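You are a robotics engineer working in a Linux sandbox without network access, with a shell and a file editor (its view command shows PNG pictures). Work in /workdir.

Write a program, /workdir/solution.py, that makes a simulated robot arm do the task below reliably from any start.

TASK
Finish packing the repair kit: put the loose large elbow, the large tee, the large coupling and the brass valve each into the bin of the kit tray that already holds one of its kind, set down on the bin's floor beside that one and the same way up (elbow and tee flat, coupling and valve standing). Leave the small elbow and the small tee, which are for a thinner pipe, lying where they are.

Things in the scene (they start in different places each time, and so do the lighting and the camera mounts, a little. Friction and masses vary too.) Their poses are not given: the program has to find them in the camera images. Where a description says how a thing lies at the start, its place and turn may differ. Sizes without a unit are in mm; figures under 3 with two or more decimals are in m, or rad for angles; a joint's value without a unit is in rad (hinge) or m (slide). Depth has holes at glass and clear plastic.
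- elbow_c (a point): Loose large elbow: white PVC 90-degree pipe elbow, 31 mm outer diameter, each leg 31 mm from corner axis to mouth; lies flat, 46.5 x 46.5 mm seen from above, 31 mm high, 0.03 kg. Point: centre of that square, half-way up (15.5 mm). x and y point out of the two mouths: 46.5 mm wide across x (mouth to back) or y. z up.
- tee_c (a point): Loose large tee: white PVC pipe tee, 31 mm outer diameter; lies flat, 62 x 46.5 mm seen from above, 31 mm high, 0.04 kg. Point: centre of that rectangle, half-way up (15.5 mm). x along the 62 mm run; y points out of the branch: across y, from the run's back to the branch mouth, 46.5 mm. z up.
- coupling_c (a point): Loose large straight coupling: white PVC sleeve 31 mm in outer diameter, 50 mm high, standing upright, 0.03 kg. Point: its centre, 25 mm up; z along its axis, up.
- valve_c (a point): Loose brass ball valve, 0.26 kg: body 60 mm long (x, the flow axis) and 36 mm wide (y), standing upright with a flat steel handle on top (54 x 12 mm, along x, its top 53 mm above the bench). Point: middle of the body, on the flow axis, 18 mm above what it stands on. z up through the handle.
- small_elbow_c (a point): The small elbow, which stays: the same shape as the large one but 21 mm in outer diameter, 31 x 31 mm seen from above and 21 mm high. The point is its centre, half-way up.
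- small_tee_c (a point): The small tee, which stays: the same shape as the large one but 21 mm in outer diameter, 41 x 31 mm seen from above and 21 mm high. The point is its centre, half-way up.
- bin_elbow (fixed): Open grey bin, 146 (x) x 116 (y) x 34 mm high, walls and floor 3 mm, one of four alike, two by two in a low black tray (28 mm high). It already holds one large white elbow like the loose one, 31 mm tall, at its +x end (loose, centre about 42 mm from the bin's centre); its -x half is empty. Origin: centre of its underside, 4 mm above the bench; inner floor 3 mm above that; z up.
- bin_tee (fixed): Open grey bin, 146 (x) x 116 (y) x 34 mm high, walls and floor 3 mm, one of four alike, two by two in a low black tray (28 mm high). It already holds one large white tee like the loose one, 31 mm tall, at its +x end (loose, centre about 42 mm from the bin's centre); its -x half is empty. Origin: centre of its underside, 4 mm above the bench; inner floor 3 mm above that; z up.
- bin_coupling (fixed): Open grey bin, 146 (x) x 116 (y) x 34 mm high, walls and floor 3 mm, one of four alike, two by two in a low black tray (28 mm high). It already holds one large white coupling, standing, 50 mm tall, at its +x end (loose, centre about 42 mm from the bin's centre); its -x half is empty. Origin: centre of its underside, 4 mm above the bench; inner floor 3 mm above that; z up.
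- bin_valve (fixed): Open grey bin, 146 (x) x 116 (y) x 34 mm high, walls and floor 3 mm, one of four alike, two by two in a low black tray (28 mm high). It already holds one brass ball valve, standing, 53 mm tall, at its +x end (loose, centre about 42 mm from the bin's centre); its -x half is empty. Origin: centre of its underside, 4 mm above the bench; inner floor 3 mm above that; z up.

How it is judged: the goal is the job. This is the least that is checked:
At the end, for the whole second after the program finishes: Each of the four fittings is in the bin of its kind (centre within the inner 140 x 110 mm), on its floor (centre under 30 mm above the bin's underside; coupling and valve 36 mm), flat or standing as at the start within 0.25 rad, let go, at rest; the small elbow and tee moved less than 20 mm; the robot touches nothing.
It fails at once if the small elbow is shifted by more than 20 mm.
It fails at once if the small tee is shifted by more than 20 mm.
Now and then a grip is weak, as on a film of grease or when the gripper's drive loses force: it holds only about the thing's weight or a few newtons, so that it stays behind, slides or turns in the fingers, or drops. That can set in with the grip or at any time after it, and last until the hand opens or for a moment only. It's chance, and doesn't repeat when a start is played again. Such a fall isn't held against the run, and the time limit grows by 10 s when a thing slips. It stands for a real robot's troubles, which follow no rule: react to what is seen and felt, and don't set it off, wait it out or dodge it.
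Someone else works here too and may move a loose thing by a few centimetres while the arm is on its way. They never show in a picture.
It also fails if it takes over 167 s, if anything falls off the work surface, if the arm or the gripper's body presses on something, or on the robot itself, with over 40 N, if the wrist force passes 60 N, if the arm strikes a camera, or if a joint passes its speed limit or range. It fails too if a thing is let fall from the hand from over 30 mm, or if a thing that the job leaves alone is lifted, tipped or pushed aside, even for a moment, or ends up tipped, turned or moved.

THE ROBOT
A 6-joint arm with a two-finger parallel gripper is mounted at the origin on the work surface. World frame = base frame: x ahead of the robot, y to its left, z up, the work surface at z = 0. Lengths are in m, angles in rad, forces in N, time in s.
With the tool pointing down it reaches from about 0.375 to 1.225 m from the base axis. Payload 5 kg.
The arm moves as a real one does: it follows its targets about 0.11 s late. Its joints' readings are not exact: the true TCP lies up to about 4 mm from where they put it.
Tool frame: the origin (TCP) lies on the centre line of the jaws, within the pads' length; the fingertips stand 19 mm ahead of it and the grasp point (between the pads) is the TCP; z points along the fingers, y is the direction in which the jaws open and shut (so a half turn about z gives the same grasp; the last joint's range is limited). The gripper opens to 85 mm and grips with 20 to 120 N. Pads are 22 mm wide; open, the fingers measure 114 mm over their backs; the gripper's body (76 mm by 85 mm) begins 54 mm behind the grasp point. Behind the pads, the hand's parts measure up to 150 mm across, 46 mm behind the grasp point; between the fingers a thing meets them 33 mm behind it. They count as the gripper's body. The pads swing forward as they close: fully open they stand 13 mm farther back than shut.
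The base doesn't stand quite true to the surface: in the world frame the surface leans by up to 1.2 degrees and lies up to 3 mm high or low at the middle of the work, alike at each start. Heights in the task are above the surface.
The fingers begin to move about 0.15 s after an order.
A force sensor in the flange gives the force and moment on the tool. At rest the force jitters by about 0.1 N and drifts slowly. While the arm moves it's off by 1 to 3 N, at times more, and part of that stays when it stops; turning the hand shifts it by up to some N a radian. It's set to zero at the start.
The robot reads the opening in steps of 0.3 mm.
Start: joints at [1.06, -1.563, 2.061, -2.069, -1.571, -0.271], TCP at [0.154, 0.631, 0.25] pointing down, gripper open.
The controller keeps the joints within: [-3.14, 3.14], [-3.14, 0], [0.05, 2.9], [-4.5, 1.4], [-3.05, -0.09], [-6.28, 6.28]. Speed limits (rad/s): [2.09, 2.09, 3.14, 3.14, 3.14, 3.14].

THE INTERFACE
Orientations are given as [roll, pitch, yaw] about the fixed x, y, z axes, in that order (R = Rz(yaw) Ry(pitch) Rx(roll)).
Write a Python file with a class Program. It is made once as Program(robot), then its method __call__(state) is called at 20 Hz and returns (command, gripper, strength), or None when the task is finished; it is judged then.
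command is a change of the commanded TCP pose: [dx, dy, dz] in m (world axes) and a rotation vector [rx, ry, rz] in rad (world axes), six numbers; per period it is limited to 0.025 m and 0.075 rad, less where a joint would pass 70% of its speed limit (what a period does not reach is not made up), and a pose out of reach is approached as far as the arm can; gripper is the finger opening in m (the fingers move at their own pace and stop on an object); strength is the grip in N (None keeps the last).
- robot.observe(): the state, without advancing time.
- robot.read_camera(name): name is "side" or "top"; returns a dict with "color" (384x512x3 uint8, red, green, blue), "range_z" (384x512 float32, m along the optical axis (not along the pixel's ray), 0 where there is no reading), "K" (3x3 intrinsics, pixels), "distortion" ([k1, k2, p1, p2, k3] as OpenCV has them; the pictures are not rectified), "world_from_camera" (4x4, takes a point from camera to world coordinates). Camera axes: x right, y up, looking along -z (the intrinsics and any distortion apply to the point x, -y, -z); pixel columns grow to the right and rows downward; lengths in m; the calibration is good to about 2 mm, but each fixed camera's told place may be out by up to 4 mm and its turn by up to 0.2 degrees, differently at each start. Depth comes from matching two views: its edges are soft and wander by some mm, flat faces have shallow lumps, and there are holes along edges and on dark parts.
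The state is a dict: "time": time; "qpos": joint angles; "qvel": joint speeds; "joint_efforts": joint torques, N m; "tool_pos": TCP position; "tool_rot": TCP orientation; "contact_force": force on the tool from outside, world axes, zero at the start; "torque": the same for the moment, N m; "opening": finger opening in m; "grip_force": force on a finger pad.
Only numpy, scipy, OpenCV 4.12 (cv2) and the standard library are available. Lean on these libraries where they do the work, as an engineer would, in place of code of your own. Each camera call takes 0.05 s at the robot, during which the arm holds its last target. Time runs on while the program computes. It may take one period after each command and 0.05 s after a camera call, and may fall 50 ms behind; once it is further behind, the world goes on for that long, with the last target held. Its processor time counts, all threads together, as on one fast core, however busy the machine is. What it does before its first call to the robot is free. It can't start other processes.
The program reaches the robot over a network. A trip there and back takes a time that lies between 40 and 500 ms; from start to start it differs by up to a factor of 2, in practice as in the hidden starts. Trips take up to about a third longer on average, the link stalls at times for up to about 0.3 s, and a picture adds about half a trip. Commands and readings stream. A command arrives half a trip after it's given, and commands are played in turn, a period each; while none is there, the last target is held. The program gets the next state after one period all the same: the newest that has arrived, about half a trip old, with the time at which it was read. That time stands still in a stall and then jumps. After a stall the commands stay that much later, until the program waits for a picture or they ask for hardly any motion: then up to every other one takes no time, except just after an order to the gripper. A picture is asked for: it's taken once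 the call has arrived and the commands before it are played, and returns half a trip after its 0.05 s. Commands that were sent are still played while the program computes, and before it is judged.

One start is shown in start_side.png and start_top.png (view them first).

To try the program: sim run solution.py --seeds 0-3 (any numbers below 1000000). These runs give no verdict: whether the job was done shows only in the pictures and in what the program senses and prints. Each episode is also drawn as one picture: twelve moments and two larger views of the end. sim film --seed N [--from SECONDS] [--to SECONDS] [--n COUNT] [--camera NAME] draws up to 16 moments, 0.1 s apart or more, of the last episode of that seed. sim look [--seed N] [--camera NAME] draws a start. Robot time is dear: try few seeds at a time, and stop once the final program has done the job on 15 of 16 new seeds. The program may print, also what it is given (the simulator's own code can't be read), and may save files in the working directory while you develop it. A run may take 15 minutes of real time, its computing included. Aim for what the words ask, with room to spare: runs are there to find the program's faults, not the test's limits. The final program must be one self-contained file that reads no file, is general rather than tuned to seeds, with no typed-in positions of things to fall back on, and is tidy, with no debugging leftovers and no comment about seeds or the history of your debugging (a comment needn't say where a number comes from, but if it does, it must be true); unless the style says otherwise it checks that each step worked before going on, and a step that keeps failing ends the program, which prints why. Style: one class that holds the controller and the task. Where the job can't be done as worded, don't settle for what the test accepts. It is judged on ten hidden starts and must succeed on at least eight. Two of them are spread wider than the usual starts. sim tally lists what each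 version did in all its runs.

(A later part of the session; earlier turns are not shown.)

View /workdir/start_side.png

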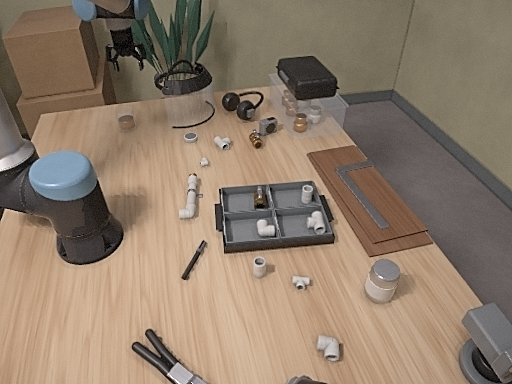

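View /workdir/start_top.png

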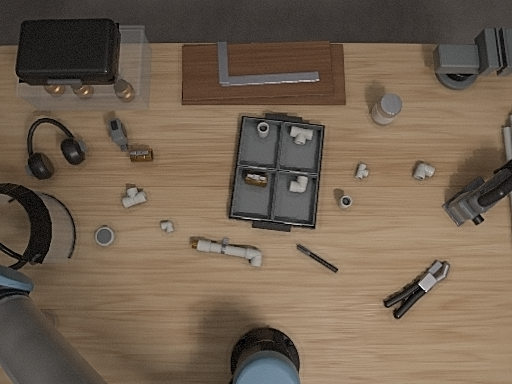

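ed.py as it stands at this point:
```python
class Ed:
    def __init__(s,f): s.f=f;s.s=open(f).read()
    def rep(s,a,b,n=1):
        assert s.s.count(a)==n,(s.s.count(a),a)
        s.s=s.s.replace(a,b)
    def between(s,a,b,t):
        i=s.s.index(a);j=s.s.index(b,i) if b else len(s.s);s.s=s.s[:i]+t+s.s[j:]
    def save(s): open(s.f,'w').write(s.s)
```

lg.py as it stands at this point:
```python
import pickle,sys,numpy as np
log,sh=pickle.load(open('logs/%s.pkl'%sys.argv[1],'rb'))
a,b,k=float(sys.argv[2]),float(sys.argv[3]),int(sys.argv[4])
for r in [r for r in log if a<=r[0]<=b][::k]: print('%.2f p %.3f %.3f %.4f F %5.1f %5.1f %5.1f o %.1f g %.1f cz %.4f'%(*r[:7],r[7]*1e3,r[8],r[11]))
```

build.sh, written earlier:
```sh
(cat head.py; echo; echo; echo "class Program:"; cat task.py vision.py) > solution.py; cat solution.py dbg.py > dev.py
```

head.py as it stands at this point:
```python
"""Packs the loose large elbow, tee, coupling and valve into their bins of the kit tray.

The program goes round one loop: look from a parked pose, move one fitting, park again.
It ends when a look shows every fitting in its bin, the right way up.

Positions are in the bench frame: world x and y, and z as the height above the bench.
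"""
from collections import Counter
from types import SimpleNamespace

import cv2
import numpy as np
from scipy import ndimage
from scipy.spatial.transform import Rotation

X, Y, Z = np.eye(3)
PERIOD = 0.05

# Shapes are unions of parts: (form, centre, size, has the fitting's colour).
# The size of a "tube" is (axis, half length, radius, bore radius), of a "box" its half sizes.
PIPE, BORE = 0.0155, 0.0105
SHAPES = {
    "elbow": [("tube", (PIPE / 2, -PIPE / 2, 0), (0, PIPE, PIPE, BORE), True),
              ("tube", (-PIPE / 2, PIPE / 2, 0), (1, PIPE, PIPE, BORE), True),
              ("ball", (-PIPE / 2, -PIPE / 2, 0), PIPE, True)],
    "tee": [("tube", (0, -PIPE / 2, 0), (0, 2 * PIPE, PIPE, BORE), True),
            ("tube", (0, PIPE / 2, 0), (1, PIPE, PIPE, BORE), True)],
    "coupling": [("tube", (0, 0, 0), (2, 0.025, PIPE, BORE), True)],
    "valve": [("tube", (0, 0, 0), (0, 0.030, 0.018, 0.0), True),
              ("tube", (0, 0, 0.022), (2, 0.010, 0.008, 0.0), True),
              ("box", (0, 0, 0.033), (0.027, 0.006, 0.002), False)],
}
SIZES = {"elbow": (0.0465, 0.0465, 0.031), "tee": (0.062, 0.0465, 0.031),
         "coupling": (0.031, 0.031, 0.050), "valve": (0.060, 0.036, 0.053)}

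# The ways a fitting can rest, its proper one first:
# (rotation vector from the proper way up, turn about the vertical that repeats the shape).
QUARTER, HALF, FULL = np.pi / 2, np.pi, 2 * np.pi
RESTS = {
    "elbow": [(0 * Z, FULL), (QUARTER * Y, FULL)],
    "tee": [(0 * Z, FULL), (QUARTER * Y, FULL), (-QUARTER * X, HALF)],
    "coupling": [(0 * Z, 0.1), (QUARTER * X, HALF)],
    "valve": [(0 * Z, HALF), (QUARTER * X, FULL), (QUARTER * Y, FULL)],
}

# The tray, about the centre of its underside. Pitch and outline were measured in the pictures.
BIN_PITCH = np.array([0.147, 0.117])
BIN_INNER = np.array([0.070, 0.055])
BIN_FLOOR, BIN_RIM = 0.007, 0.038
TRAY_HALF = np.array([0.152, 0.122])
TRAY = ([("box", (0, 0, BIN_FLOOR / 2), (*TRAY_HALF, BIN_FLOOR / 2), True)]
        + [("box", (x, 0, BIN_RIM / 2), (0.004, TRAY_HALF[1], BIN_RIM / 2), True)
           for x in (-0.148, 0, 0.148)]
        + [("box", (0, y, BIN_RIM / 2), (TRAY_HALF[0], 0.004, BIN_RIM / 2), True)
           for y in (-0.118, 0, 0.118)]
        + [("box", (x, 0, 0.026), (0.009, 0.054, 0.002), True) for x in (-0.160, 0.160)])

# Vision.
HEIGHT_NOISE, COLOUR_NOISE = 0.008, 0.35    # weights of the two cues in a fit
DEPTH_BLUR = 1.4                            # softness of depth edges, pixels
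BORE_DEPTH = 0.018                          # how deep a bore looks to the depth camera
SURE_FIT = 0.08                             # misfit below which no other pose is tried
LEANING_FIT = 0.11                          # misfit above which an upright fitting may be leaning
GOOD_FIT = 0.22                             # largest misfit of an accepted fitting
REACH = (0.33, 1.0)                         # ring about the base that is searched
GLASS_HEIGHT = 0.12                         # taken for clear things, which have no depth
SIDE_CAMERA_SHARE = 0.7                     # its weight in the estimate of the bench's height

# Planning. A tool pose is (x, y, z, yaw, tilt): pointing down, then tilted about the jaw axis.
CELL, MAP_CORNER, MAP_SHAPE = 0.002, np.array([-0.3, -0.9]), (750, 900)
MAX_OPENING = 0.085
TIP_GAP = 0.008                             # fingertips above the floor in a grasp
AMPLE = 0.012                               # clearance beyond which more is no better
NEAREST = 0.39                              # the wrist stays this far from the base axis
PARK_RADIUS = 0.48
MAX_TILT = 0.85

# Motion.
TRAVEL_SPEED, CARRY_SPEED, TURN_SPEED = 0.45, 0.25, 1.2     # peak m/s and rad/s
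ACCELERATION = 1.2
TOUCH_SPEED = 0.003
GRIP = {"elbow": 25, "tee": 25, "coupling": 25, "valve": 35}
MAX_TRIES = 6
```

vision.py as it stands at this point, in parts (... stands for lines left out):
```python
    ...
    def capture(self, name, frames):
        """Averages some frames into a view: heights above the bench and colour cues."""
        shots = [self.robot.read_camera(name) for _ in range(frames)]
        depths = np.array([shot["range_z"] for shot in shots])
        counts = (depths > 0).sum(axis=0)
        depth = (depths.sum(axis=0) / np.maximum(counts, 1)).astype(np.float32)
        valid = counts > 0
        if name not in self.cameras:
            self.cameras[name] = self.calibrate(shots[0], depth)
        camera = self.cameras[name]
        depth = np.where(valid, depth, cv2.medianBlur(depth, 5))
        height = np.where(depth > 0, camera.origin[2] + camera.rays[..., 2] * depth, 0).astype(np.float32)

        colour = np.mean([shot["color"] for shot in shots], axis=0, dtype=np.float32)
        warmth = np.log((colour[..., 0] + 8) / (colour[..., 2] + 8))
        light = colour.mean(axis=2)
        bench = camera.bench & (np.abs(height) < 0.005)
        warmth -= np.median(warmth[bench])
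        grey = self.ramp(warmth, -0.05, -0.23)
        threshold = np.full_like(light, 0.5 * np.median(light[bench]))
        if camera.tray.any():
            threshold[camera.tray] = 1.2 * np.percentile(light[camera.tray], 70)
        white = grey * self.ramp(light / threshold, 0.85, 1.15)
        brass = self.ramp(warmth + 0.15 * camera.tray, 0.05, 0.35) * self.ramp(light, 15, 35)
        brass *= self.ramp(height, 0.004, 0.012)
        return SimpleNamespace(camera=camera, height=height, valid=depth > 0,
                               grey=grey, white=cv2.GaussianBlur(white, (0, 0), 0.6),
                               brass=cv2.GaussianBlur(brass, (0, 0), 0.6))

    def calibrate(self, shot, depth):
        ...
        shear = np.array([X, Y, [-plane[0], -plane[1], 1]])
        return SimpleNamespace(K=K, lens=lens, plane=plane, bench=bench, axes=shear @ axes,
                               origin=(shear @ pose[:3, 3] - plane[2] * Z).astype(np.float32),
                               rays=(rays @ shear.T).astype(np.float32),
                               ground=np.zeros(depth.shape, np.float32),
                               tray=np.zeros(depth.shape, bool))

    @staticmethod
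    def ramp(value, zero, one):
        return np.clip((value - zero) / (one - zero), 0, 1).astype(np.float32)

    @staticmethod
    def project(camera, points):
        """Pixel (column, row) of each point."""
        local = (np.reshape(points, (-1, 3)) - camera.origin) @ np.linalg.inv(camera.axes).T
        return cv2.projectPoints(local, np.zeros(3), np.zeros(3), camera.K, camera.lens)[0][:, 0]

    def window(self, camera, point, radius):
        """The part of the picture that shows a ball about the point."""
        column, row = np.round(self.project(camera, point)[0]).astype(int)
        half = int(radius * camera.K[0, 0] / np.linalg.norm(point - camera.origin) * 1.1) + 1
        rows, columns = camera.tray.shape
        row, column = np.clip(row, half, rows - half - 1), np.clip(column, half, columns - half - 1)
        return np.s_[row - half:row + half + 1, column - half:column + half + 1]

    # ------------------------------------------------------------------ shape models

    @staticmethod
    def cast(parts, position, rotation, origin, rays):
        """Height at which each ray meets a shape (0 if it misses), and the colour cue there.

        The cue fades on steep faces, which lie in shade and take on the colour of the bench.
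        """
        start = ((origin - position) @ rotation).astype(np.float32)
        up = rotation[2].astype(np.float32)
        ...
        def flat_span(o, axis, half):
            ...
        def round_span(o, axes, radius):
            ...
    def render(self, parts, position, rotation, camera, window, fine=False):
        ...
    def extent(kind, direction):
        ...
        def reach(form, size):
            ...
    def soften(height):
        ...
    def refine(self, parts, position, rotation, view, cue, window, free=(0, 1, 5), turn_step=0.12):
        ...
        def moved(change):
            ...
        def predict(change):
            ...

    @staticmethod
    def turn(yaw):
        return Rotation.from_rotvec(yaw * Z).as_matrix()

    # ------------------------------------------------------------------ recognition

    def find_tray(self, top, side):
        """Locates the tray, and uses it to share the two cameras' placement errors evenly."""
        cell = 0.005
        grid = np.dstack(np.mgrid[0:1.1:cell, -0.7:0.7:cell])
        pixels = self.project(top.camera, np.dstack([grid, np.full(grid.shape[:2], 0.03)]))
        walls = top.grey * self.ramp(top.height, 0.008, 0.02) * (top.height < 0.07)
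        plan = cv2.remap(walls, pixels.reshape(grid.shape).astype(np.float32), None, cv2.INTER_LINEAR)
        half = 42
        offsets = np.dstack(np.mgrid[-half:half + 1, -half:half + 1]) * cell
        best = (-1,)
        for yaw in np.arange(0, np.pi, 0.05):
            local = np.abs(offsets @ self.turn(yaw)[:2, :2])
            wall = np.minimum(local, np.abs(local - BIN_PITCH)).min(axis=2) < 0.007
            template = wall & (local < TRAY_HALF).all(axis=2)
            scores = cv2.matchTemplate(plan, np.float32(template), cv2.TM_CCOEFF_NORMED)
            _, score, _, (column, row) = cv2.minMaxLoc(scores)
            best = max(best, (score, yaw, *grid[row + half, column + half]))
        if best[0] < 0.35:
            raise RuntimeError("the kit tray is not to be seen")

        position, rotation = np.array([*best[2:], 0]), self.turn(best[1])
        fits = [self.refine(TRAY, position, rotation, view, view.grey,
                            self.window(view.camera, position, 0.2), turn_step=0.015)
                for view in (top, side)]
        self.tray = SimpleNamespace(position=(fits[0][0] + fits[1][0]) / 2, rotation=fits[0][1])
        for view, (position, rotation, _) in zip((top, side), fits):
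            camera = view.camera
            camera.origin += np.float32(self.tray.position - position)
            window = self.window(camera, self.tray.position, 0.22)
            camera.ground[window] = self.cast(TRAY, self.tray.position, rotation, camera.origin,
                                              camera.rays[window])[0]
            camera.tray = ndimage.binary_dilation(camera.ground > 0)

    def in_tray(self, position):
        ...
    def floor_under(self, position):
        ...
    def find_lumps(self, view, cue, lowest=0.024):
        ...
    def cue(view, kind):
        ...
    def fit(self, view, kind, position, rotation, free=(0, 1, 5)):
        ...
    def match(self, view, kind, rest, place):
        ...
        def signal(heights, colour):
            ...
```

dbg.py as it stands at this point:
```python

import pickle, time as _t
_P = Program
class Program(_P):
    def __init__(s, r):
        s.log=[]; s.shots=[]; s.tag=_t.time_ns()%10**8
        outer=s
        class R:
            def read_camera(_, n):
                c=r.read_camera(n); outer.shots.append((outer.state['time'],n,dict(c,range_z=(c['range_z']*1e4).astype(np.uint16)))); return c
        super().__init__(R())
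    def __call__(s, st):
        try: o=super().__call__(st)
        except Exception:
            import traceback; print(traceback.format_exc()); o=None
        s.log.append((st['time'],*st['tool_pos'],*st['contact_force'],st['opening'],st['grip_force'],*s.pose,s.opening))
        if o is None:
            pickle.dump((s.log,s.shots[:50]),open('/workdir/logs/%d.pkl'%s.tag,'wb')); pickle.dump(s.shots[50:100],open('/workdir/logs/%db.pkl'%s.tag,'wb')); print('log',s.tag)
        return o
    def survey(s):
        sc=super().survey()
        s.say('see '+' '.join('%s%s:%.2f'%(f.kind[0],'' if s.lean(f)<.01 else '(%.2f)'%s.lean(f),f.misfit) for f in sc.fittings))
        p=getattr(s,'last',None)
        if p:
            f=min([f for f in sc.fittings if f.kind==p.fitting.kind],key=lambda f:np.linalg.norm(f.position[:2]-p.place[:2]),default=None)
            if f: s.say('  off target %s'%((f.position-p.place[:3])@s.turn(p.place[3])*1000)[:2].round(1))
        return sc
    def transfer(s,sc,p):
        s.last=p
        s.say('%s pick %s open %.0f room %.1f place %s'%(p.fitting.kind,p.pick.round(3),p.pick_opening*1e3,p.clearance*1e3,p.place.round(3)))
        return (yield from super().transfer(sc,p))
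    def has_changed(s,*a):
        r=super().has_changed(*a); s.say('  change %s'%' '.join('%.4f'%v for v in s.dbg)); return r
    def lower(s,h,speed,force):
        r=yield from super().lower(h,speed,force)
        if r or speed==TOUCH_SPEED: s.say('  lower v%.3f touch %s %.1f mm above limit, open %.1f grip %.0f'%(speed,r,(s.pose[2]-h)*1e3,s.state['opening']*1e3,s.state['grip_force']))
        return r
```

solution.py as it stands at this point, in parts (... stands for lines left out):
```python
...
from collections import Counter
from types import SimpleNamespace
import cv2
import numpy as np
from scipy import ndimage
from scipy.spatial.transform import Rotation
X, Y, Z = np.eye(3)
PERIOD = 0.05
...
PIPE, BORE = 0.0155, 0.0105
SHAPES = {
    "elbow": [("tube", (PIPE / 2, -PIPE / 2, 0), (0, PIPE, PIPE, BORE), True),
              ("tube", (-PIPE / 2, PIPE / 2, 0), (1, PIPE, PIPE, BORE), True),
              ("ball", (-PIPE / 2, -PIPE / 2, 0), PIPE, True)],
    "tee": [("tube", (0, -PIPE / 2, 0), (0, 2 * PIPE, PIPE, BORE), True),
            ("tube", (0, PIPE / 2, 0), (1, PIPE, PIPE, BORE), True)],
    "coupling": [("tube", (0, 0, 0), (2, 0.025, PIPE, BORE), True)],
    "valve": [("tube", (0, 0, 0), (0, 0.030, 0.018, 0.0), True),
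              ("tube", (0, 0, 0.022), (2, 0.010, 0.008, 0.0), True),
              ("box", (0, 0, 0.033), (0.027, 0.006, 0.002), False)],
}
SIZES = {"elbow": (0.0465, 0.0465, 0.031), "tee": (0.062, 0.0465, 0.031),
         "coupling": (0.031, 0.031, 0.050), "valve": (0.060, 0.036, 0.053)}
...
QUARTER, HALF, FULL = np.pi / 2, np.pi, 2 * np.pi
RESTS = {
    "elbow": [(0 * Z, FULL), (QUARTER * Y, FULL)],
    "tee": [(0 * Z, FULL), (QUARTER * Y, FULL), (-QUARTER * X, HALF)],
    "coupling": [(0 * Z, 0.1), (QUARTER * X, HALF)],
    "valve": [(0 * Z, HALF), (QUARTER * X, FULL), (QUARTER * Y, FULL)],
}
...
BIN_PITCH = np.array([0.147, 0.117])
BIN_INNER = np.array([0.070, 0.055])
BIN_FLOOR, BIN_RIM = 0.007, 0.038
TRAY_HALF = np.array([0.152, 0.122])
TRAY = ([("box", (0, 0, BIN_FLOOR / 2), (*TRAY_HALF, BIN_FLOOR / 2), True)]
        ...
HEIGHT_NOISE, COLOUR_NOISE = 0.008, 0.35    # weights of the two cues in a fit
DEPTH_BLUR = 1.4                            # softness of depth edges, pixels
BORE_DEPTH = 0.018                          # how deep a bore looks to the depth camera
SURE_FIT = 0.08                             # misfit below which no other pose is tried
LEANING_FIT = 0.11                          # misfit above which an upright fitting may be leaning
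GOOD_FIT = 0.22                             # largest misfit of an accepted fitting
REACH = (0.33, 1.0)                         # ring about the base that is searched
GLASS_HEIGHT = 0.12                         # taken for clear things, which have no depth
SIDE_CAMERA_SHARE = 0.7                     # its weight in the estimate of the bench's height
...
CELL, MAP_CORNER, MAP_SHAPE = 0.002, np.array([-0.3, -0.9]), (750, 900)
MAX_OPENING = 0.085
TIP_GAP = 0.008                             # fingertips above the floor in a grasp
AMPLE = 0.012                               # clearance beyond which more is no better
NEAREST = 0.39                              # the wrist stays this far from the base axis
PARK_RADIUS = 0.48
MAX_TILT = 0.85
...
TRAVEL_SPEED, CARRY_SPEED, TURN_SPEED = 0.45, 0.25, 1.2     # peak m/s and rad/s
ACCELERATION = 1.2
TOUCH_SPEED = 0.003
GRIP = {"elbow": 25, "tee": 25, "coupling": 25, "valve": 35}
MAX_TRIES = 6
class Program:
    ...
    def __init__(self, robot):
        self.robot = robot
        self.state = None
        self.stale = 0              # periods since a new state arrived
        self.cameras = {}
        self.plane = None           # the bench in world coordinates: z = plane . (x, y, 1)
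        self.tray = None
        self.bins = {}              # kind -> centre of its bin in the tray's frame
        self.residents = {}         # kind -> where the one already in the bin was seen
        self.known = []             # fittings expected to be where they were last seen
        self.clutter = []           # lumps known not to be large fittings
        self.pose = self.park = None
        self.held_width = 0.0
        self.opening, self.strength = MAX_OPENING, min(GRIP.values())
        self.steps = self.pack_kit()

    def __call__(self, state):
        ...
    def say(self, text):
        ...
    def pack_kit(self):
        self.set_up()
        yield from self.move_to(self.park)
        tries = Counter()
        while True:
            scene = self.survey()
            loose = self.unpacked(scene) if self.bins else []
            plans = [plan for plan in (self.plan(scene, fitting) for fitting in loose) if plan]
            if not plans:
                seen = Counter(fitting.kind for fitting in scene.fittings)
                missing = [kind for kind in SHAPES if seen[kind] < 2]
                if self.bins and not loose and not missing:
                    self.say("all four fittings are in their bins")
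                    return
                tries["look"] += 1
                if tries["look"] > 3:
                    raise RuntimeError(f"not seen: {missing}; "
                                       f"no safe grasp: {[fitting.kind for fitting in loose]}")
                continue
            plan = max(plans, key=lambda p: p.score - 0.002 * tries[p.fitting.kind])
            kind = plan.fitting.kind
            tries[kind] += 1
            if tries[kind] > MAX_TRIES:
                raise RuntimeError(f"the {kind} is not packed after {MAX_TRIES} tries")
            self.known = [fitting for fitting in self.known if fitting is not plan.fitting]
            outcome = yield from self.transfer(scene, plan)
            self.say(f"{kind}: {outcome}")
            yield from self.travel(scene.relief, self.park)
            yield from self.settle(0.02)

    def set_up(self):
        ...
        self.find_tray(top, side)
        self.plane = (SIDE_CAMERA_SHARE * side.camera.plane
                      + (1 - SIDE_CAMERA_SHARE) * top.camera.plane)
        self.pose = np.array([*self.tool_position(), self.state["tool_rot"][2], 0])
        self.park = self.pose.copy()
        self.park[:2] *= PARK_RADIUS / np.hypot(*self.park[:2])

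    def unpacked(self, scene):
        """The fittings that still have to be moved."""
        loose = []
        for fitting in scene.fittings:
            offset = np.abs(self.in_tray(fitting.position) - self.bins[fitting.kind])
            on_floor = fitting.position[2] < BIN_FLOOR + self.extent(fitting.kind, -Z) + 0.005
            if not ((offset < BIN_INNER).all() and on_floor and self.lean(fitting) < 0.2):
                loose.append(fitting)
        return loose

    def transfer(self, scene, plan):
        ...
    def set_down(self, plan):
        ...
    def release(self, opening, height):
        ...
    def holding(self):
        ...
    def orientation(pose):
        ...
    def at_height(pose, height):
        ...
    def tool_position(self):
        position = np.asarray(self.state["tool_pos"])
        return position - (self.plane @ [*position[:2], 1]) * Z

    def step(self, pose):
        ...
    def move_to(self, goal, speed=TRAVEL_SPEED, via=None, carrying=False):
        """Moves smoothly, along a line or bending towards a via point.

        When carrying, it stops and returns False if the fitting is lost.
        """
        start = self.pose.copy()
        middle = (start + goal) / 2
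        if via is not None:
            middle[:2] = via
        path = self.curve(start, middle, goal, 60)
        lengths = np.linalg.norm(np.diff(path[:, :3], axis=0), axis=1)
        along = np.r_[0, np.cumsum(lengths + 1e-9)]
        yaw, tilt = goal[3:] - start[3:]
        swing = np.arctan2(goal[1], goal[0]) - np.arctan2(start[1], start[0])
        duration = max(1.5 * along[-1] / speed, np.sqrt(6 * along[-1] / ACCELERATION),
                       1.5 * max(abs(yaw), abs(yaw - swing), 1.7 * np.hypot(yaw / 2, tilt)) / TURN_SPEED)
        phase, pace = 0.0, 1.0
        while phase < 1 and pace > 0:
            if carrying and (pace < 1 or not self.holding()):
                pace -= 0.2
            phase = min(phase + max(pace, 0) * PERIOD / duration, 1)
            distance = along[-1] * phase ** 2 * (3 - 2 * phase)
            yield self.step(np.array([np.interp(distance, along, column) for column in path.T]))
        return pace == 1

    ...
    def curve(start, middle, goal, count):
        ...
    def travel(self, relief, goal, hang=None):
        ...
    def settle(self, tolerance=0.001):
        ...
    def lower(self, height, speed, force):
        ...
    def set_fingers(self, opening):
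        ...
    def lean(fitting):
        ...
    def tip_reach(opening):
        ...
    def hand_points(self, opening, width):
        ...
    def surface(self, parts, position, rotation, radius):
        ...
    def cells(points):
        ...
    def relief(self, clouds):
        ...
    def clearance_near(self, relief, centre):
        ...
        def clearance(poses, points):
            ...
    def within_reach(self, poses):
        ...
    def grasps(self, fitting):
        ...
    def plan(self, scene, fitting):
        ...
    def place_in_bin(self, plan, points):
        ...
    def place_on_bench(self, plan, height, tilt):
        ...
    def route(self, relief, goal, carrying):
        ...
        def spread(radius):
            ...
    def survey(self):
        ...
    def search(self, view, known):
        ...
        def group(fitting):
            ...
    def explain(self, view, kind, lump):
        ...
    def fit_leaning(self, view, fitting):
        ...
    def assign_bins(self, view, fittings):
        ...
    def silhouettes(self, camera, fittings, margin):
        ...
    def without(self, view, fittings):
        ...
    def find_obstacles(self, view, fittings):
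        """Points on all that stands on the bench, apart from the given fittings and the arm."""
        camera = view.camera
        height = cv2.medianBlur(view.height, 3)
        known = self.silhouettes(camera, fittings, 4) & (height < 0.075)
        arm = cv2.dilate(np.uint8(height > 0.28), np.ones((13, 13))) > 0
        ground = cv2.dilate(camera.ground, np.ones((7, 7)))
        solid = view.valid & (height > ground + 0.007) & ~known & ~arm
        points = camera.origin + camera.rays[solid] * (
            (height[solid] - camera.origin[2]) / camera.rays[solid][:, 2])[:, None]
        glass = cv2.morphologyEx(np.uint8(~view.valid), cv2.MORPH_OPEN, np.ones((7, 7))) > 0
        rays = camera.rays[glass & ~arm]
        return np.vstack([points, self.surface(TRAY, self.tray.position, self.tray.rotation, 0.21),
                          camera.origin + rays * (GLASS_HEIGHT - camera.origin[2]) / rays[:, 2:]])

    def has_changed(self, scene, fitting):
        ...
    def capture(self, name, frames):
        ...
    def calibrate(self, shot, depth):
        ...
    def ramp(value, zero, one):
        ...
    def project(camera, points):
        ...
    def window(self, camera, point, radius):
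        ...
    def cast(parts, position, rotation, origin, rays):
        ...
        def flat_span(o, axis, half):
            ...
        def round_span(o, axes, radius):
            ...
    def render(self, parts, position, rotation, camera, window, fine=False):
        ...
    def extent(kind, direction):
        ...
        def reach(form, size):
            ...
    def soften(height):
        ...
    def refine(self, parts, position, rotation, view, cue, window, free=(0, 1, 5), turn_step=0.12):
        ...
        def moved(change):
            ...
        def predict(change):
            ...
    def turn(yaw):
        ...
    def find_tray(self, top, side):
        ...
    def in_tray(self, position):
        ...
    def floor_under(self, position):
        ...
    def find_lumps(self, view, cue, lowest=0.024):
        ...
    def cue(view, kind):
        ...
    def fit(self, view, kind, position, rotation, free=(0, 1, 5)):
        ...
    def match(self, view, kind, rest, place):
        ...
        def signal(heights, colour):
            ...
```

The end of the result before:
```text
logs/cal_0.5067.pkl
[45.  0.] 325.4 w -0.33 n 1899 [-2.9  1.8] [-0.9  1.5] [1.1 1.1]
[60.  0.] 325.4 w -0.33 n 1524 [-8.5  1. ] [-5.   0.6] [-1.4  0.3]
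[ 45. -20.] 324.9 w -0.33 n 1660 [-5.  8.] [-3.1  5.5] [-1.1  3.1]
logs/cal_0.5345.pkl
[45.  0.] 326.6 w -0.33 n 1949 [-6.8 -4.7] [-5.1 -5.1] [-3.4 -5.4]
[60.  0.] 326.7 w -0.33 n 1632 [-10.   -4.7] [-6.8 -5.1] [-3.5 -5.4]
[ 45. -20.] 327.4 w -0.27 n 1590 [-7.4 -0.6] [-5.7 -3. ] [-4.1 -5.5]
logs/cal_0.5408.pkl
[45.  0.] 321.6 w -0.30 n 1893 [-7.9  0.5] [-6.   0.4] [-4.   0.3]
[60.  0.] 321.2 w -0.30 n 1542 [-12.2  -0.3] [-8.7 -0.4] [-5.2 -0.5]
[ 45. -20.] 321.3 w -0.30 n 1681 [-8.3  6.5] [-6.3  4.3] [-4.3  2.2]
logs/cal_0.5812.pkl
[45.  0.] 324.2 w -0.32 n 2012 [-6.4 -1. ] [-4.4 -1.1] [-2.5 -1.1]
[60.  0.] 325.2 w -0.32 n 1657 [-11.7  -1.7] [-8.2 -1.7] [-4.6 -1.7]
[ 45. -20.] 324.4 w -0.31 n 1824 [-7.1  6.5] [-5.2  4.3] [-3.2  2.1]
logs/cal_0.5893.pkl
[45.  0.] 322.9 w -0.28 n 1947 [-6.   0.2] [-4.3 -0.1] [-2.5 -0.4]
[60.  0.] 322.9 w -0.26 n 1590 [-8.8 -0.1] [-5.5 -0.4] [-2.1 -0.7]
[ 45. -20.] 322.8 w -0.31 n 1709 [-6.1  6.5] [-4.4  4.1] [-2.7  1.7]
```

```bash
cd /workdir; python3 - <<'E'
from ed import Ed
e=Ed('head.py')
e.rep('''    "valve": [(0 * Z, HALF), (QUARTER * X, FULL), (QUARTER * Y, FULL)],''','''    "valve": [(0 * Z, HALF), (VALVE_ROLL * X, FULL), (QUARTER * Y, FULL)],''')
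e.rep("RESTS = {","VALVE_ROLL = 1.78                           # between lying on its side and leaning on its handle\nRESTS = {")
e.rep("MAX_TILT = 0.85","MAX_TILT = 0.9")
e.rep("\n# Planning.",'''
# The blue cap on the wrist lies on the tool's axis. Its sizes were measured in the pictures.
CAP_TOP, CAP_OUTLINE = 0.322, 0.302         # heights above the TCP
CAP_RADIUS = 0.043
CAP_VIEW = np.array([0.46, 0, 0.16, 0, 0])  # tool pose that shows it to the top camera

# Planning.''')
e.save()
e=Ed('vision.py')
e.rep("""        warmth -= np.median(warmth[bench])
""","""        blue = warmth < -0.14
        warmth -= np.median(warmth[bench])
""")
e.rep("grey=grey, ","blue=blue, grey=grey, ")
e.rep("    def find_tray",'''    @staticmethod
    def at_level(camera, height, pixels=...):
        """The points at which the rays of some pixels pass a height."""
        rays = camera.rays[pixels]
        return camera.origin + rays * ((height - camera.origin[2]) / rays[..., 2])[..., None]

    def find_tcp(self, view):
        """Where the wrist's cap shows the TCP to be, or None if the cap is not seen clearly."""
        places = self.at_level(view.camera, self.pose[2] + CAP_OUTLINE)
        distance = np.linalg.norm(places[..., :2] - self.pose[:2], axis=2)
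        near = distance < 1.5 * CAP_RADIUS
        cap = ndimage.binary_opening(ndimage.binary_fill_holes(view.blue & near), iterations=2)
        if not 0.8 < 1.5 * np.sqrt(cap.sum() / near.sum()) < 1.2:
            return None
        height = np.median(view.height[distance < 0.5 * CAP_RADIUS]) - CAP_TOP
        outline = self.at_level(view.camera, height + CAP_OUTLINE, cap)
        return np.array([*outline.mean(axis=0)[:2], height])

    def find_tray''')
e.save()
e=Ed('task.py')
e.rep("        self.tray = None\n","        self.offset = np.zeros(3)   # from where the joints put the TCP to where it is seen\n        self.tray = None\n")
e.rep("return position - (self.plane @ [*position[:2], 1]) * Z","return position - (self.plane @ [*position[:2], 1]) * Z + self.offset")
e.rep("            tries[kind] += 1\n","            if not self.offset.any():\n                yield from self.align(scene)\n            tries[kind] += 1\n")
e.rep("    def unpacked",'''    def align(self, scene):
        """Shows the wrist to the top camera to learn how far the joints and the cameras disagree."""
        yield from self.travel(scene.relief, CAP_VIEW)
        yield from self.settle()
        seen = self.find_tcp(self.capture("top", 2))
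        if seen is None or np.linalg.norm(seen - self.pose[:3]) > 0.018:
            self.say("the wrist was not recognised, relying on the cameras' told places")
            return
        self.offset = seen - self.pose[:3]
        self.pose[:3] = seen

    def unpacked''')
e.rep("1.7 * np.hypot(yaw / 2, tilt)","2 * np.hypot(yaw / 2, tilt)")
e.between("        points = camera.origin + camera.rays[solid]","        glass =","")
e.between("        rays = camera.rays[glass","    def has_changed",'''        return np.vstack([self.at_level(camera, height[solid], solid),
                          self.at_level(camera, GLASS_HEIGHT, glass & ~arm),
                          self.surface(TRAY, self.tray.position, self.tray.rotation, 0.21)])

''')
e.save()
e=Ed('dbg.py')
e.rep("*s.pose,s.opening))","*s.pose,s.opening,*st['qvel']))")
e.rep("    def has_changed","    def align(s,sc):\n        yield from super().align(sc); s.say('offset %s'%(s.offset*1e3).round(1))\n    def has_changed")
e.rep("print('log',s.tag)","L=np.array(s.log);V=np.abs(L[:,-6:])/[2.09,2.09,3.14,3.14,3.14,3.14];F=np.linalg.norm(L[:,4:7],axis=1);print('log',s.tag,'qv',V.max(0).round(2),'at',L[V.max(1).argmax(),0],'F %.0f at %.1f'%(F.max(),L[F.argmax(),0]))")
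e.save()
E
sh build.sh; sim run dev.py --seeds 3-6
```

```text
seed 3: ran (100.27 s, 3.0 s of it while the program computed)
  peaks (forces smoothed over 0.04 s; joint_speed as a share of its limit): {'wrist_N': 32.63, 'joint_speed': 0.52}; upsets: ['elbow was moved 25 mm at 8.3 s']
  printed:
    [  3.0 s] see e:0.02 v:0.03 v:0.04 t:0.07 c:0.08 t:0.08 c:0.08 e:0.08
    [  9.6 s] offset [-1.2 -1.4  1.1]
    [  9.6 s] valve pick [ 0.32  -0.286  0.027 -1.883  0.   ] open 68 room 16.0 place [ 0.426 -0.085  0.034 -3.102  0.   ]
    [ 13.3 s]   change 0.0043 0.0002 0.0472 0.0437 1.0000
    [ 24.7 s]   lower v0.003 touch True 4.2 mm above limit, open 34.8 grip 35
    [ 26.2 s] valve: set down in its bin
    [ 31.8 s] see v:0.07 t:0.06 c:0.08 t:0.07 c:0.08 e:0.08 e:0.02 v:0.05
    [ 31.8 s]   off target [-2.5  3.6]
    [ 31.8 s] coupling pick [0.53  0.462 0.026 1.571 0.   ] open 60 room 14.5 place [ 0.567 -0.08   0.033  0.039  0.   ]
    [ 37.1 s]   change 0.0047 0.0015 0.0518 0.0531 1.0000
    [ 50.8 s]   lower v0.003 touch False 0.0 mm above limit, open 31.0 grip 3
    [ 52.3 s] coupling: set down in its bin
    [ 55.0 s] see v:0.07 t:0.06 t:0.07 c:0.09 e:0.08 e:0.02 v:0.09 c:0.05
    [ 55.0 s]   off target [ 4.7 -4.7]
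    [ 55.0 s] elbow pick [ 0.433  0.257  0.024 -0.818  0.   ] open 76 room 14.5 place [0.562 0.037 0.031 0.039 0.   ]
    [ 60.7 s]   change 0.0042 0.0013 0.0385 0.0521 1.0000
    [ 71.2 s]   lower v0.003 touch True 2.7 mm above limit, open 45.7 grip 26
    [ 73.0 s] elbow: set down in its bin
    [ 75.4 s] see v:0.06 t:0.06 t:0.07 c:0.10 e:0.05 v:0.10 c:0.05 e:0.04
    [ 75.4 s]   off target [-1.5 -2.4]
    [ 75.4 s] tee pick [0.539 0.375 0.024 1.039 0.   ] open 64 room 7.4 place [0.415 0.032 0.031 0.039 0.   ]
    [ 80.1 s]   change 0.0081 0.0014 0.0545 0.0448 1.0000
    [ 92.2 s]   lower v0.003 touch True 2.2 mm above limit, open 46.0 grip 26
    [ 94.0 s] tee: set down in its bin
    [ 96.2 s] see v:0.07 t:0.08 c:0.09 e:0.06 v:0.10 c:0.05 e:0.03 t:0.06
    [ 96.2 s]   off target [ 3.9 -4.4]
    [ 96.2 s] all four fittings are in their bins
    log 95234428 qv [0.52 0.37 0.16 0.16 0.   0.38] at 8.5167 F 33 at 92.5
seed 4: ran (92.61 s, 2.93 s of it while the program computed)
  peaks (forces smoothed over 0.04 s; joint_speed as a share of its limit): {'wrist_N': 18.63, 'joint_speed': 0.52}
  printed:
    [  2.5 s] see t:0.02 e:0.03 v:0.04 v:0.04 t:0.06 e:0.06 c:0.06 c:0.07
    [  8.6 s] offset [-3.9 -0.5  1.6]
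    [  8.6 s] valve pick [0.585 0.337 0.027 1.632 0.   ] open 68 room 16.0 place [ 0.634 -0.069  0.034  2.973  0.   ]
    [ 11.7 s]   change 0.0115 0.0014 0.1722 0.1104 0.9814
    [ 22.2 s]   lower v0.003 touch True 4.0 mm above limit, open 35.1 grip 36
    [ 23.8 s] valve: set down in its bin
    [ 27.6 s] see t:0.02 e:0.04 v:0.06 t:0.05 e:0.05 c:0.07 c:0.06 v:0.05
    [ 27.6 s]   off target [4.3 6.2]
    [ 27.6 s] coupling pick [ 0.333 -0.303  0.026 -1.571  0.   ] open 60 room 14.5 place [ 0.65   0.047  0.033 -0.169  0.   ]
    [ 33.7 s]   change 0.0065 0.0006 0.0978 0.0579 1.0000
    [ 46.0 s]   lower v0.003 touch True 3.0 mm above limit, open 30.5 grip 25
    [ 47.5 s] coupling: set down in its bin
    [ 50.1 s] see t:0.02 e:0.04 v:0.05 t:0.04 e:0.05 c:0.08 v:0.06 c:0.06
    [ 50.1 s]   off target [ 0.7 -5.5]
    [ 50.1 s] elbow pick [ 0.532 -0.473  0.024 -0.644  0.   ] open 76 room 14.5 place [ 0.486 -0.044  0.031 -0.169  0.   ]
    [ 55.9 s]   change 0.0038 0.0007 0.0212 0.0239 0.9615
    [ 67.4 s]   lower v0.003 touch True 2.2 mm above limit, open 45.7 grip 26
    [ 68.9 s] elbow: set down in its bin
    [ 71.4 s] see t:0.02 e:0.04 v:0.05 t:0.05 c:0.07 v:0.06 c:0.08 e:0.03
    [ 71.4 s]   off target [ 0.9 -3.9]
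    [ 71.4 s] tee pick [0.331 0.362 0.024 0.035 0.   ] open 70 room 11.5 place [ 0.506  0.071  0.031 -0.169  0.   ]
    [ 75.5 s]   change 0.0040 0.0010 0.0760 0.0753 0.9863
    [ 85.6 s]   lower v0.003 touch True 3.7 mm above limit, open 45.7 grip 26
    [ 87.2 s] tee: set down in its bin
    [ 89.4 s] see e:0.03 v:0.06 t:0.05 c:0.08 v:0.06 c:0.08 e:0.03 t:0.04
    [ 89.4 s]   off target [-0.2 -2.8]
    [ 89.4 s] all four fittings are in their bins
    log 94201364 qv [0.52 0.25 0.13 0.14 0.   0.4 ] at 7.45 F 26 at 15.7
seed 5: ran (112.28 s, 4.0 s of it while the program computed)
  peaks (forces smoothed over 0.04 s; joint_speed as a share of its limit): {'wrist_N': 17.22, 'joint_speed': 0.52}
  printed:
    [  2.8 s] see e:0.02 v:0.04 t:0.04 t:0.04 e:0.05 v:0.07 c:0.08 c:0.09
    [  9.3 s] offset [-2.9  1.   2. ]
    [  9.3 s] valve pick [ 0.468 -0.167  0.027  0.291  0.   ] open 65 room 14.5 place [ 0.643  0.071  0.034 -0.092  0.   ]
    [ 11.4 s]   change 0.0091 0.0003 0.0527 0.0582 1.0000
    [ 22.2 s]   lower v0.003 touch True 3.1 mm above limit, open 34.8 grip 36
    [ 23.8 s] valve: set down in its bin
    [ 26.2 s] see e:0.02 v:0.12 t:0.04 t:0.04 e:0.05 c:0.09 c:0.08 v:0.04
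    [ 26.2 s]   off target [ 6.  -3.9]
    [ 26.2 s] coupling pick [0.449 0.432 0.026 1.571 0.   ] open 60 room 14.5 place [0.494 0.085 0.033 3.05  0.   ]
    [ 30.3 s]   change 0.0068 0.0010 0.0625 0.1132 1.0000
    [ 36.2 s] coupling: it slipped from the fingers
    [ 38.1 s] see e:0.01 v:0.10 t:0.04 t:0.04 e:0.05 c:0.09 v:0.13 c:0.08
    [ 38.1 s]   off target [-68.    5.4]
    [ 38.1 s] elbow pick [0.468 0.25  0.024 1.308 0.   ] open 76 room 14.5 place [ 0.629 -0.045  0.031 -0.092  0.   ]
    [ 42.3 s]   change 0.0038 0.0013 0.0381 0.0419 1.0000
    [ 46.8 s] elbow: it slipped from the fingers
    [ 48.5 s] see v:0.11 t:0.04 t:0.04 e:0.06 c:0.11 v:0.13 c:0.10 e:0.01
    [ 48.5 s]   off target [69.7 -3.6]
    [ 48.5 s] tee pick [ 0.424 -0.32   0.024 -1.662  0.   ] open 76 room 14.5 place [ 0.483 -0.032  0.031 -0.092  0.   ]
    [ 55.0 s]   change 0.0045 0.0005 0.0241 0.0313 1.0000
    [ 65.5 s]   lower v0.003 touch True 3.2 mm above limit, open 45.7 grip 26
    [ 67.1 s] tee: set down in its bin
    [ 69.5 s] see v:0.12 t:0.06 e:0.06 c:0.08 v:0.13 c:0.08 e:0.01 t:0.03
    [ 69.5 s]   off target [ 0. -3.]
    [ 69.5 s] coupling pick [0.455 0.431 0.026 1.571 0.   ] open 60 room 14.5 place [0.494 0.085 0.033 3.05  0.   ]
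    [ 73.5 s]   change 0.0056 0.0008 0.1045 0.1163 1.0000
    [ 84.6 s]   lower v0.003 touch True 3.5 mm above limit, open 30.5 grip 25
    [ 86.1 s] coupling: set down in its bin
    [ 89.8 s] see v:0.11 t:0.07 e:0.05 c:0.10 v:0.13 e:0.02 t:0.05 c:0.06
    [ 89.8 s]   off target [0.3 3.2]
    [ 89.8 s] elbow pick [0.477 0.248 0.024 1.293 0.   ] open 76 room 14.5 place [ 0.629 -0.045  0.031 -0.092  0.   ]
    [ 93.8 s]   change 0.0069 0.0019 0.0358 0.0334 1.0000
    [104.3 s]   lower v0.003 touch True 3.6 mm above limit, open 45.7 grip 26
    [105.9 s] elbow: set down in its bin
    [108.8 s] see v:0.13 t:0.06 e:0.06 c:0.10 v:0.11 t:0.05 c:0.08 e:0.04
    [108.8 s]   off target [ 2.2 -3.5]
    [108.8 s] all four fittings are in their bins
    log 21480176 qv [0.52 0.33 0.13 0.15 0.02 0.4 ] at 8.1 F 19 at 84.8
seed 6: ran (90.67 s, 3.32 s of it while the program computed)
  peaks (forces smoothed over 0.04 s; joint_speed as a share of its limit): {'wrist_N': 18.03, 'joint_speed': 0.54}
  printed:
    [  2.7 s] see t:0.02 e:0.04 e:0.04 v:0.04 c:0.05 t:0.07 v:0.07 c:0.09
    [  9.0 s] offset [-3.1  2.5  1.6]
    [  9.0 s] valve pick [ 0.376 -0.281  0.027  0.749  0.   ] open 68 room 16.0 place [ 0.414  0.065  0.034 -0.041  0.   ]
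    [ 11.9 s]   change 0.0093 0.0005 0.0465 0.0549 1.0000
    [ 23.0 s]   lower v0.003 touch True 3.8 mm above limit, open 34.8 grip 36
    [ 24.6 s] valve: set down in its bin
    [ 26.6 s] see t:0.02 e:0.03 e:0.04 c:0.06 t:0.07 v:0.08 c:0.09 v:0.10
    [ 26.6 s]   off target [ 3.2 -7.6]
    [ 26.6 s] coupling pick [0.528 0.386 0.026 1.571 0.   ] open 60 room 14.5 place [0.558 0.059 0.033 3.1   0.   ]
    [ 30.8 s]   change 0.0093 0.0035 0.1058 0.1221 1.0000
    [ 42.2 s]   lower v0.003 touch True 2.6 mm above limit, open 30.5 grip 25
    [ 43.6 s] coupling: set down in its bin
    [ 47.6 s] see t:0.02 e:0.03 e:0.04 c:0.05 t:0.07 v:0.07 v:0.08 c:0.08
    [ 47.6 s]   off target [1.3 5.9]
    [ 47.6 s] tee pick [ 0.6   -0.221  0.024  1.18   0.   ] open 76 room 14.5 place [ 0.553 -0.058  0.031 -0.041  0.   ]
    [ 53.3 s]   change 0.0036 0.0010 0.0780 0.1037 1.0000
    [ 63.0 s]   lower v0.003 touch True 3.9 mm above limit, open 45.7 grip 26
    [ 64.5 s] tee: set down in its bin
    [ 67.3 s] see e:0.03 e:0.04 c:0.04 t:0.11 v:0.09 v:0.10 c:0.09 t:0.05
    [ 67.3 s]   off target [ 5.1 -6.9]
    [ 67.3 s] elbow pick [ 0.439  0.258  0.024 -1.007  0.   ] open 76 room 14.5 place [ 0.394 -0.051  0.031 -0.041  0.   ]
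    [ 72.7 s]   change 0.0070 0.0009 0.0383 0.0281 1.0000
    [ 83.2 s]   lower v0.003 touch True 3.0 mm above limit, open 45.7 grip 26
    [ 84.8 s] elbow: set down in its bin
    [ 87.3 s] see e:0.03 c:0.05 t:0.10 v:0.08 v:0.10 c:0.09 t:0.06 e:0.07
    [ 87.3 s]   off target [-3.2 -4.8]
    [ 87.3 s] all four fittings are in their bins
    log 57789170 qv [0.54 0.3  0.13 0.17 0.   0.41] at 86.5583 F 20 at 42.4
seed 3 drawn, picture: /workdir/pics/film_32_3.png
seed 4 drawn, picture: /workdir/pics/film_32_4.png
seed 5 drawn, picture: /workdir/pics/film_32_5.png
seed 6 drawn, picture: /workdir/pics/film_32_6.png
4 run
```

```bash
cd /workdir; python3 lg.py 95234428 7.6 8.7 4; echo; python3 lg.py 21480176 33.9 36.2 2; echo; python3 lg.py 21480176 44.9 46.8 2; echo; python3 lg.py 95234428 41 51 8
```

View /workdir/pics/film_32_5.png

```text
7.64 p 0.119 0.463 0.2474 F  -1.8   0.5  -0.0 o 85.1 g 0.0 cz 0.2280
7.83 p 0.143 0.448 0.2427 F  -0.7  -1.1   0.1 o 84.9 g 0.0 cz 0.2157
8.02 p 0.183 0.418 0.2346 F  -1.8  -0.3   1.4 o 84.9 g 0.0 cz 0.2026
8.23 p 0.242 0.366 0.2219 F  -1.4   1.1   0.7 o 84.9 g 0.0 cz 0.1898
8.39 p 0.286 0.317 0.2114 F  -1.5  -2.9   2.3 o 84.9 g 0.0 cz 0.1785
8.61 p 0.343 0.240 0.1969 F   1.3  -1.1  -0.3 o 85.1 g 0.0 cz 0.1693

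33.91 p 0.451 0.431 0.0321 F  -0.7  -1.0   0.5 o 60.1 g 0.0 cz 0.0261
33.94 p 0.451 0.431 0.0321 F  -0.8  -0.7   0.7 o 60.1 g 0.0 cz 0.0261
34.10 p 0.451 0.431 0.0322 F  -1.0  -0.2   0.4 o 41.9 g 0.0 cz 0.0261
34.24 p 0.452 0.431 0.0322 F  -0.7  -0.4   1.8 o 30.5 g 24.7 cz 0.0261
34.33 p 0.452 0.431 0.0322 F  -1.2  -0.7   1.4 o 30.5 g 24.7 cz 0.0261
34.43 p 0.452 0.431 0.0322 F  -1.0  -0.7   0.2 o 30.7 g 5.7 cz 0.0261
34.54 p 0.451 0.431 0.0322 F  -0.7  -0.7   0.5 o 31.0 g 1.4 cz 0.0261
34.62 p 0.451 0.431 0.0322 F  -0.8  -0.9   0.7 o 31.0 g 1.4 cz 0.0261
34.74 p 0.451 0.431 0.0322 F  -0.8  -0.8   0.4 o 31.0 g 1.4 cz 0.0274
34.83 p 0.451 0.431 0.0322 F  -0.8  -0.7   0.5 o 31.0 g 1.4 cz 0.0358
34.88 p 0.451 0.431 0.0322 F  -0.3  -0.6   0.4 o 31.0 g 1.4 cz 0.0492
35.04 p 0.451 0.431 0.0329 F  -0.7  -0.4  -0.9 o 31.0 g 1.3 cz 0.0640
35.13 p 0.451 0.431 0.0375 F  -0.8   0.1  -1.9 o 31.0 g 1.3 cz 0.0767
35.23 p 0.451 0.431 0.0470 F  -0.8   0.1  -1.5 o 31.0 g 1.0 cz 0.0837
35.33 p 0.451 0.431 0.0610 F  -0.2  -1.1  -1.4 o 31.0 g 1.0 cz 0.0841
35.43 p 0.452 0.431 0.0747 F  -0.3  -0.3   0.1 o 30.5 g 1.2 cz 0.0841
35.53 p 0.452 0.431 0.0846 F  -0.3  -0.0   0.1 o 15.5 g 0.0 cz 0.0841
35.60 p 0.452 0.431 0.0880 F  -1.5  -0.7  -0.2 o 4.6 g 0.0 cz 0.0841
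35.73 p 0.452 0.430 0.0900 F  -1.1   0.4   0.5 o 0.0 g 0.0 cz 0.0841
35.83 p 0.452 0.427 0.0901 F  -0.9  -0.4  -0.2 o 0.0 g 0.0 cz 0.0855
35.93 p 0.453 0.423 0.0900 F  -0.4  -0.4  -0.2 o 0.0 g 0.0 cz 0.0939
36.02 p 0.453 0.420 0.0900 F  -0.4  -0.4  -0.4 o 0.0 g 0.0 cz 0.1043
36.13 p 0.453 0.419 0.0900 F  -0.4  -0.0  -0.6 o 0.0 g 0.0 cz 0.1100

44.90 p 0.471 0.249 0.0304 F   0.3  -0.2   0.7 o 75.6 g 0.0 cz 0.0244
45.02 p 0.471 0.249 0.0283 F   0.2  -0.3   0.2 o 75.6 g 0.0 cz 0.0244
45.10 p 0.471 0.249 0.0280 F   0.1   0.3   0.3 o 75.6 g 0.0 cz 0.0244
45.21 p 0.471 0.249 0.0279 F  -0.2   0.1   0.5 o 75.6 g 0.0 cz 0.0244
45.31 p 0.471 0.249 0.0279 F  -0.1   0.1   0.5 o 75.6 g 0.0 cz 0.0244
45.41 p 0.471 0.249 0.0279 F   0.4   0.1   0.7 o 72.1 g 0.0 cz 0.0244
45.48 p 0.471 0.249 0.0279 F  -0.3   0.3   0.4 o 61.5 g 0.0 cz 0.0244
45.60 p 0.471 0.249 0.0280 F  -1.3  -0.0   6.9 o 45.7 g 25.7 cz 0.0244
45.72 p 0.471 0.249 0.0281 F  -0.6  -0.1   4.4 o 45.7 g 25.4 cz 0.0244
45.81 p 0.471 0.249 0.0281 F  -0.2  -0.3   3.0 o 45.7 g 25.9 cz 0.0253
45.89 p 0.471 0.249 0.0280 F   0.3   0.0   0.8 o 46.2 g 3.5 cz 0.0318
45.99 p 0.471 0.249 0.0279 F   0.4   0.0   0.5 o 46.5 g 2.5 cz 0.0430
46.09 p 0.471 0.249 0.0280 F   0.3  -0.0   0.2 o 46.5 g 2.4 cz 0.0570
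46.21 p 0.471 0.249 0.0297 F   0.6  -0.0  -0.8 o 46.5 g 2.3 cz 0.0719
46.26 p 0.471 0.249 0.0318 F  -0.0  -1.3  -1.2 o 46.5 g 2.1 cz 0.0859
46.41 p 0.471 0.249 0.0455 F   0.0   0.7   0.8 o 42.4 g 1.6 cz 0.0971
46.52 p 0.471 0.249 0.0600 F   0.3   0.6  -0.2 o 25.8 g 0.0 cz 0.1032
46.57 p 0.471 0.249 0.0673 F   1.0   0.6  -0.0 o 18.0 g 0.0 cz 0.1044
46.70 p 0.471 0.249 0.0862 F   0.0  -0.6   0.1 o 0.3 g 0.0 cz 0.1044
46.80 p 0.471 0.249 0.0978 F   0.5   0.1   0.7 o 0.0 g 0.0 cz 0.1062

41.06 p 0.532 0.464 0.0300 F  -0.8   0.1   0.3 o 60.1 g 0.0 cz 0.0261
41.44 p 0.532 0.464 0.0301 F  -0.1   0.3   1.6 o 30.5 g 24.8 cz 0.0261
41.87 p 0.532 0.464 0.0301 F  -0.3   0.5   1.7 o 30.5 g 24.8 cz 0.0396
42.26 p 0.531 0.464 0.0392 F  -0.8   0.0  -1.6 o 31.0 g 3.5 cz 0.0930
42.62 p 0.532 0.464 0.0879 F  -2.1   0.8  -0.4 o 31.0 g 3.5 cz 0.0990
43.06 p 0.532 0.460 0.1029 F  -1.0   1.2  -1.2 o 31.0 g 3.5 cz 0.0990
43.46 p 0.534 0.422 0.1025 F  -1.2  -0.2   0.3 o 31.0 g 3.5 cz 0.0990
43.85 p 0.538 0.353 0.1018 F   0.4  -0.1  -0.1 o 31.0 g 3.5 cz 0.0990
44.25 p 0.544 0.263 0.1009 F  -0.4  -0.3  -0.2 o 31.0 g 3.5 cz 0.0990
44.58 p 0.549 0.180 0.1001 F  -0.6  -0.2  -0.2 o 31.0 g 3.5 cz 0.0990
45.02 p 0.556 0.074 0.0990 F   0.4   0.0   0.2 o 31.0 g 3.5 cz 0.0990
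45.42 p 0.562 -0.007 0.0982 F   0.8  -1.1  -0.2 o 31.0 g 3.5 cz 0.0990
45.83 p 0.567 -0.062 0.0977 F   0.7  -2.4  -0.5 o 31.0 g 3.5 cz 0.0905
46.25 p 0.568 -0.078 0.0926 F  -0.3  -2.0   0.5 o 31.0 g 3.5 cz 0.0640
46.67 p 0.568 -0.078 0.0679 F   0.4  -2.2  -1.3 o 31.0 g 3.5 cz 0.0581
47.05 p 0.568 -0.078 0.0566 F   0.5  -2.6   0.0 o 31.0 g 3.5 cz 0.0531
47.44 p 0.568 -0.078 0.0532 F   0.5  -2.3  -0.4 o 31.0 g 3.5 cz 0.0451
47.87 p 0.568 -0.078 0.0447 F   0.8  -2.4  -0.4 o 31.0 g 3.5 cz 0.0371
48.26 p 0.568 -0.078 0.0374 F   0.5  -2.4   0.2 o 31.0 g 3.5 cz 0.0361
48.67 p 0.568 -0.078 0.0346 F   0.3  -2.5  -0.0 o 31.0 g 3.5 cz 0.0352
49.05 p 0.568 -0.078 0.0339 F   0.8  -1.9  -0.1 o 31.0 g 3.5 cz 0.0340
49.42 p 0.568 -0.078 0.0328 F   0.7  -2.5   0.5 o 31.0 g 3.5 cz 0.0328
49.85 p 0.568 -0.078 0.0315 F   0.4  -2.8   0.1 o 31.0 g 3.5 cz 0.0316
50.24 p 0.568 -0.078 0.0304 F   0.5  -2.9   0.5 o 31.0 g 3.5 cz 0.0304
50.61 p 0.568 -0.078 0.0293 F   0.5  -2.5   0.6 o 31.0 g 3.5 cz 0.0301
```

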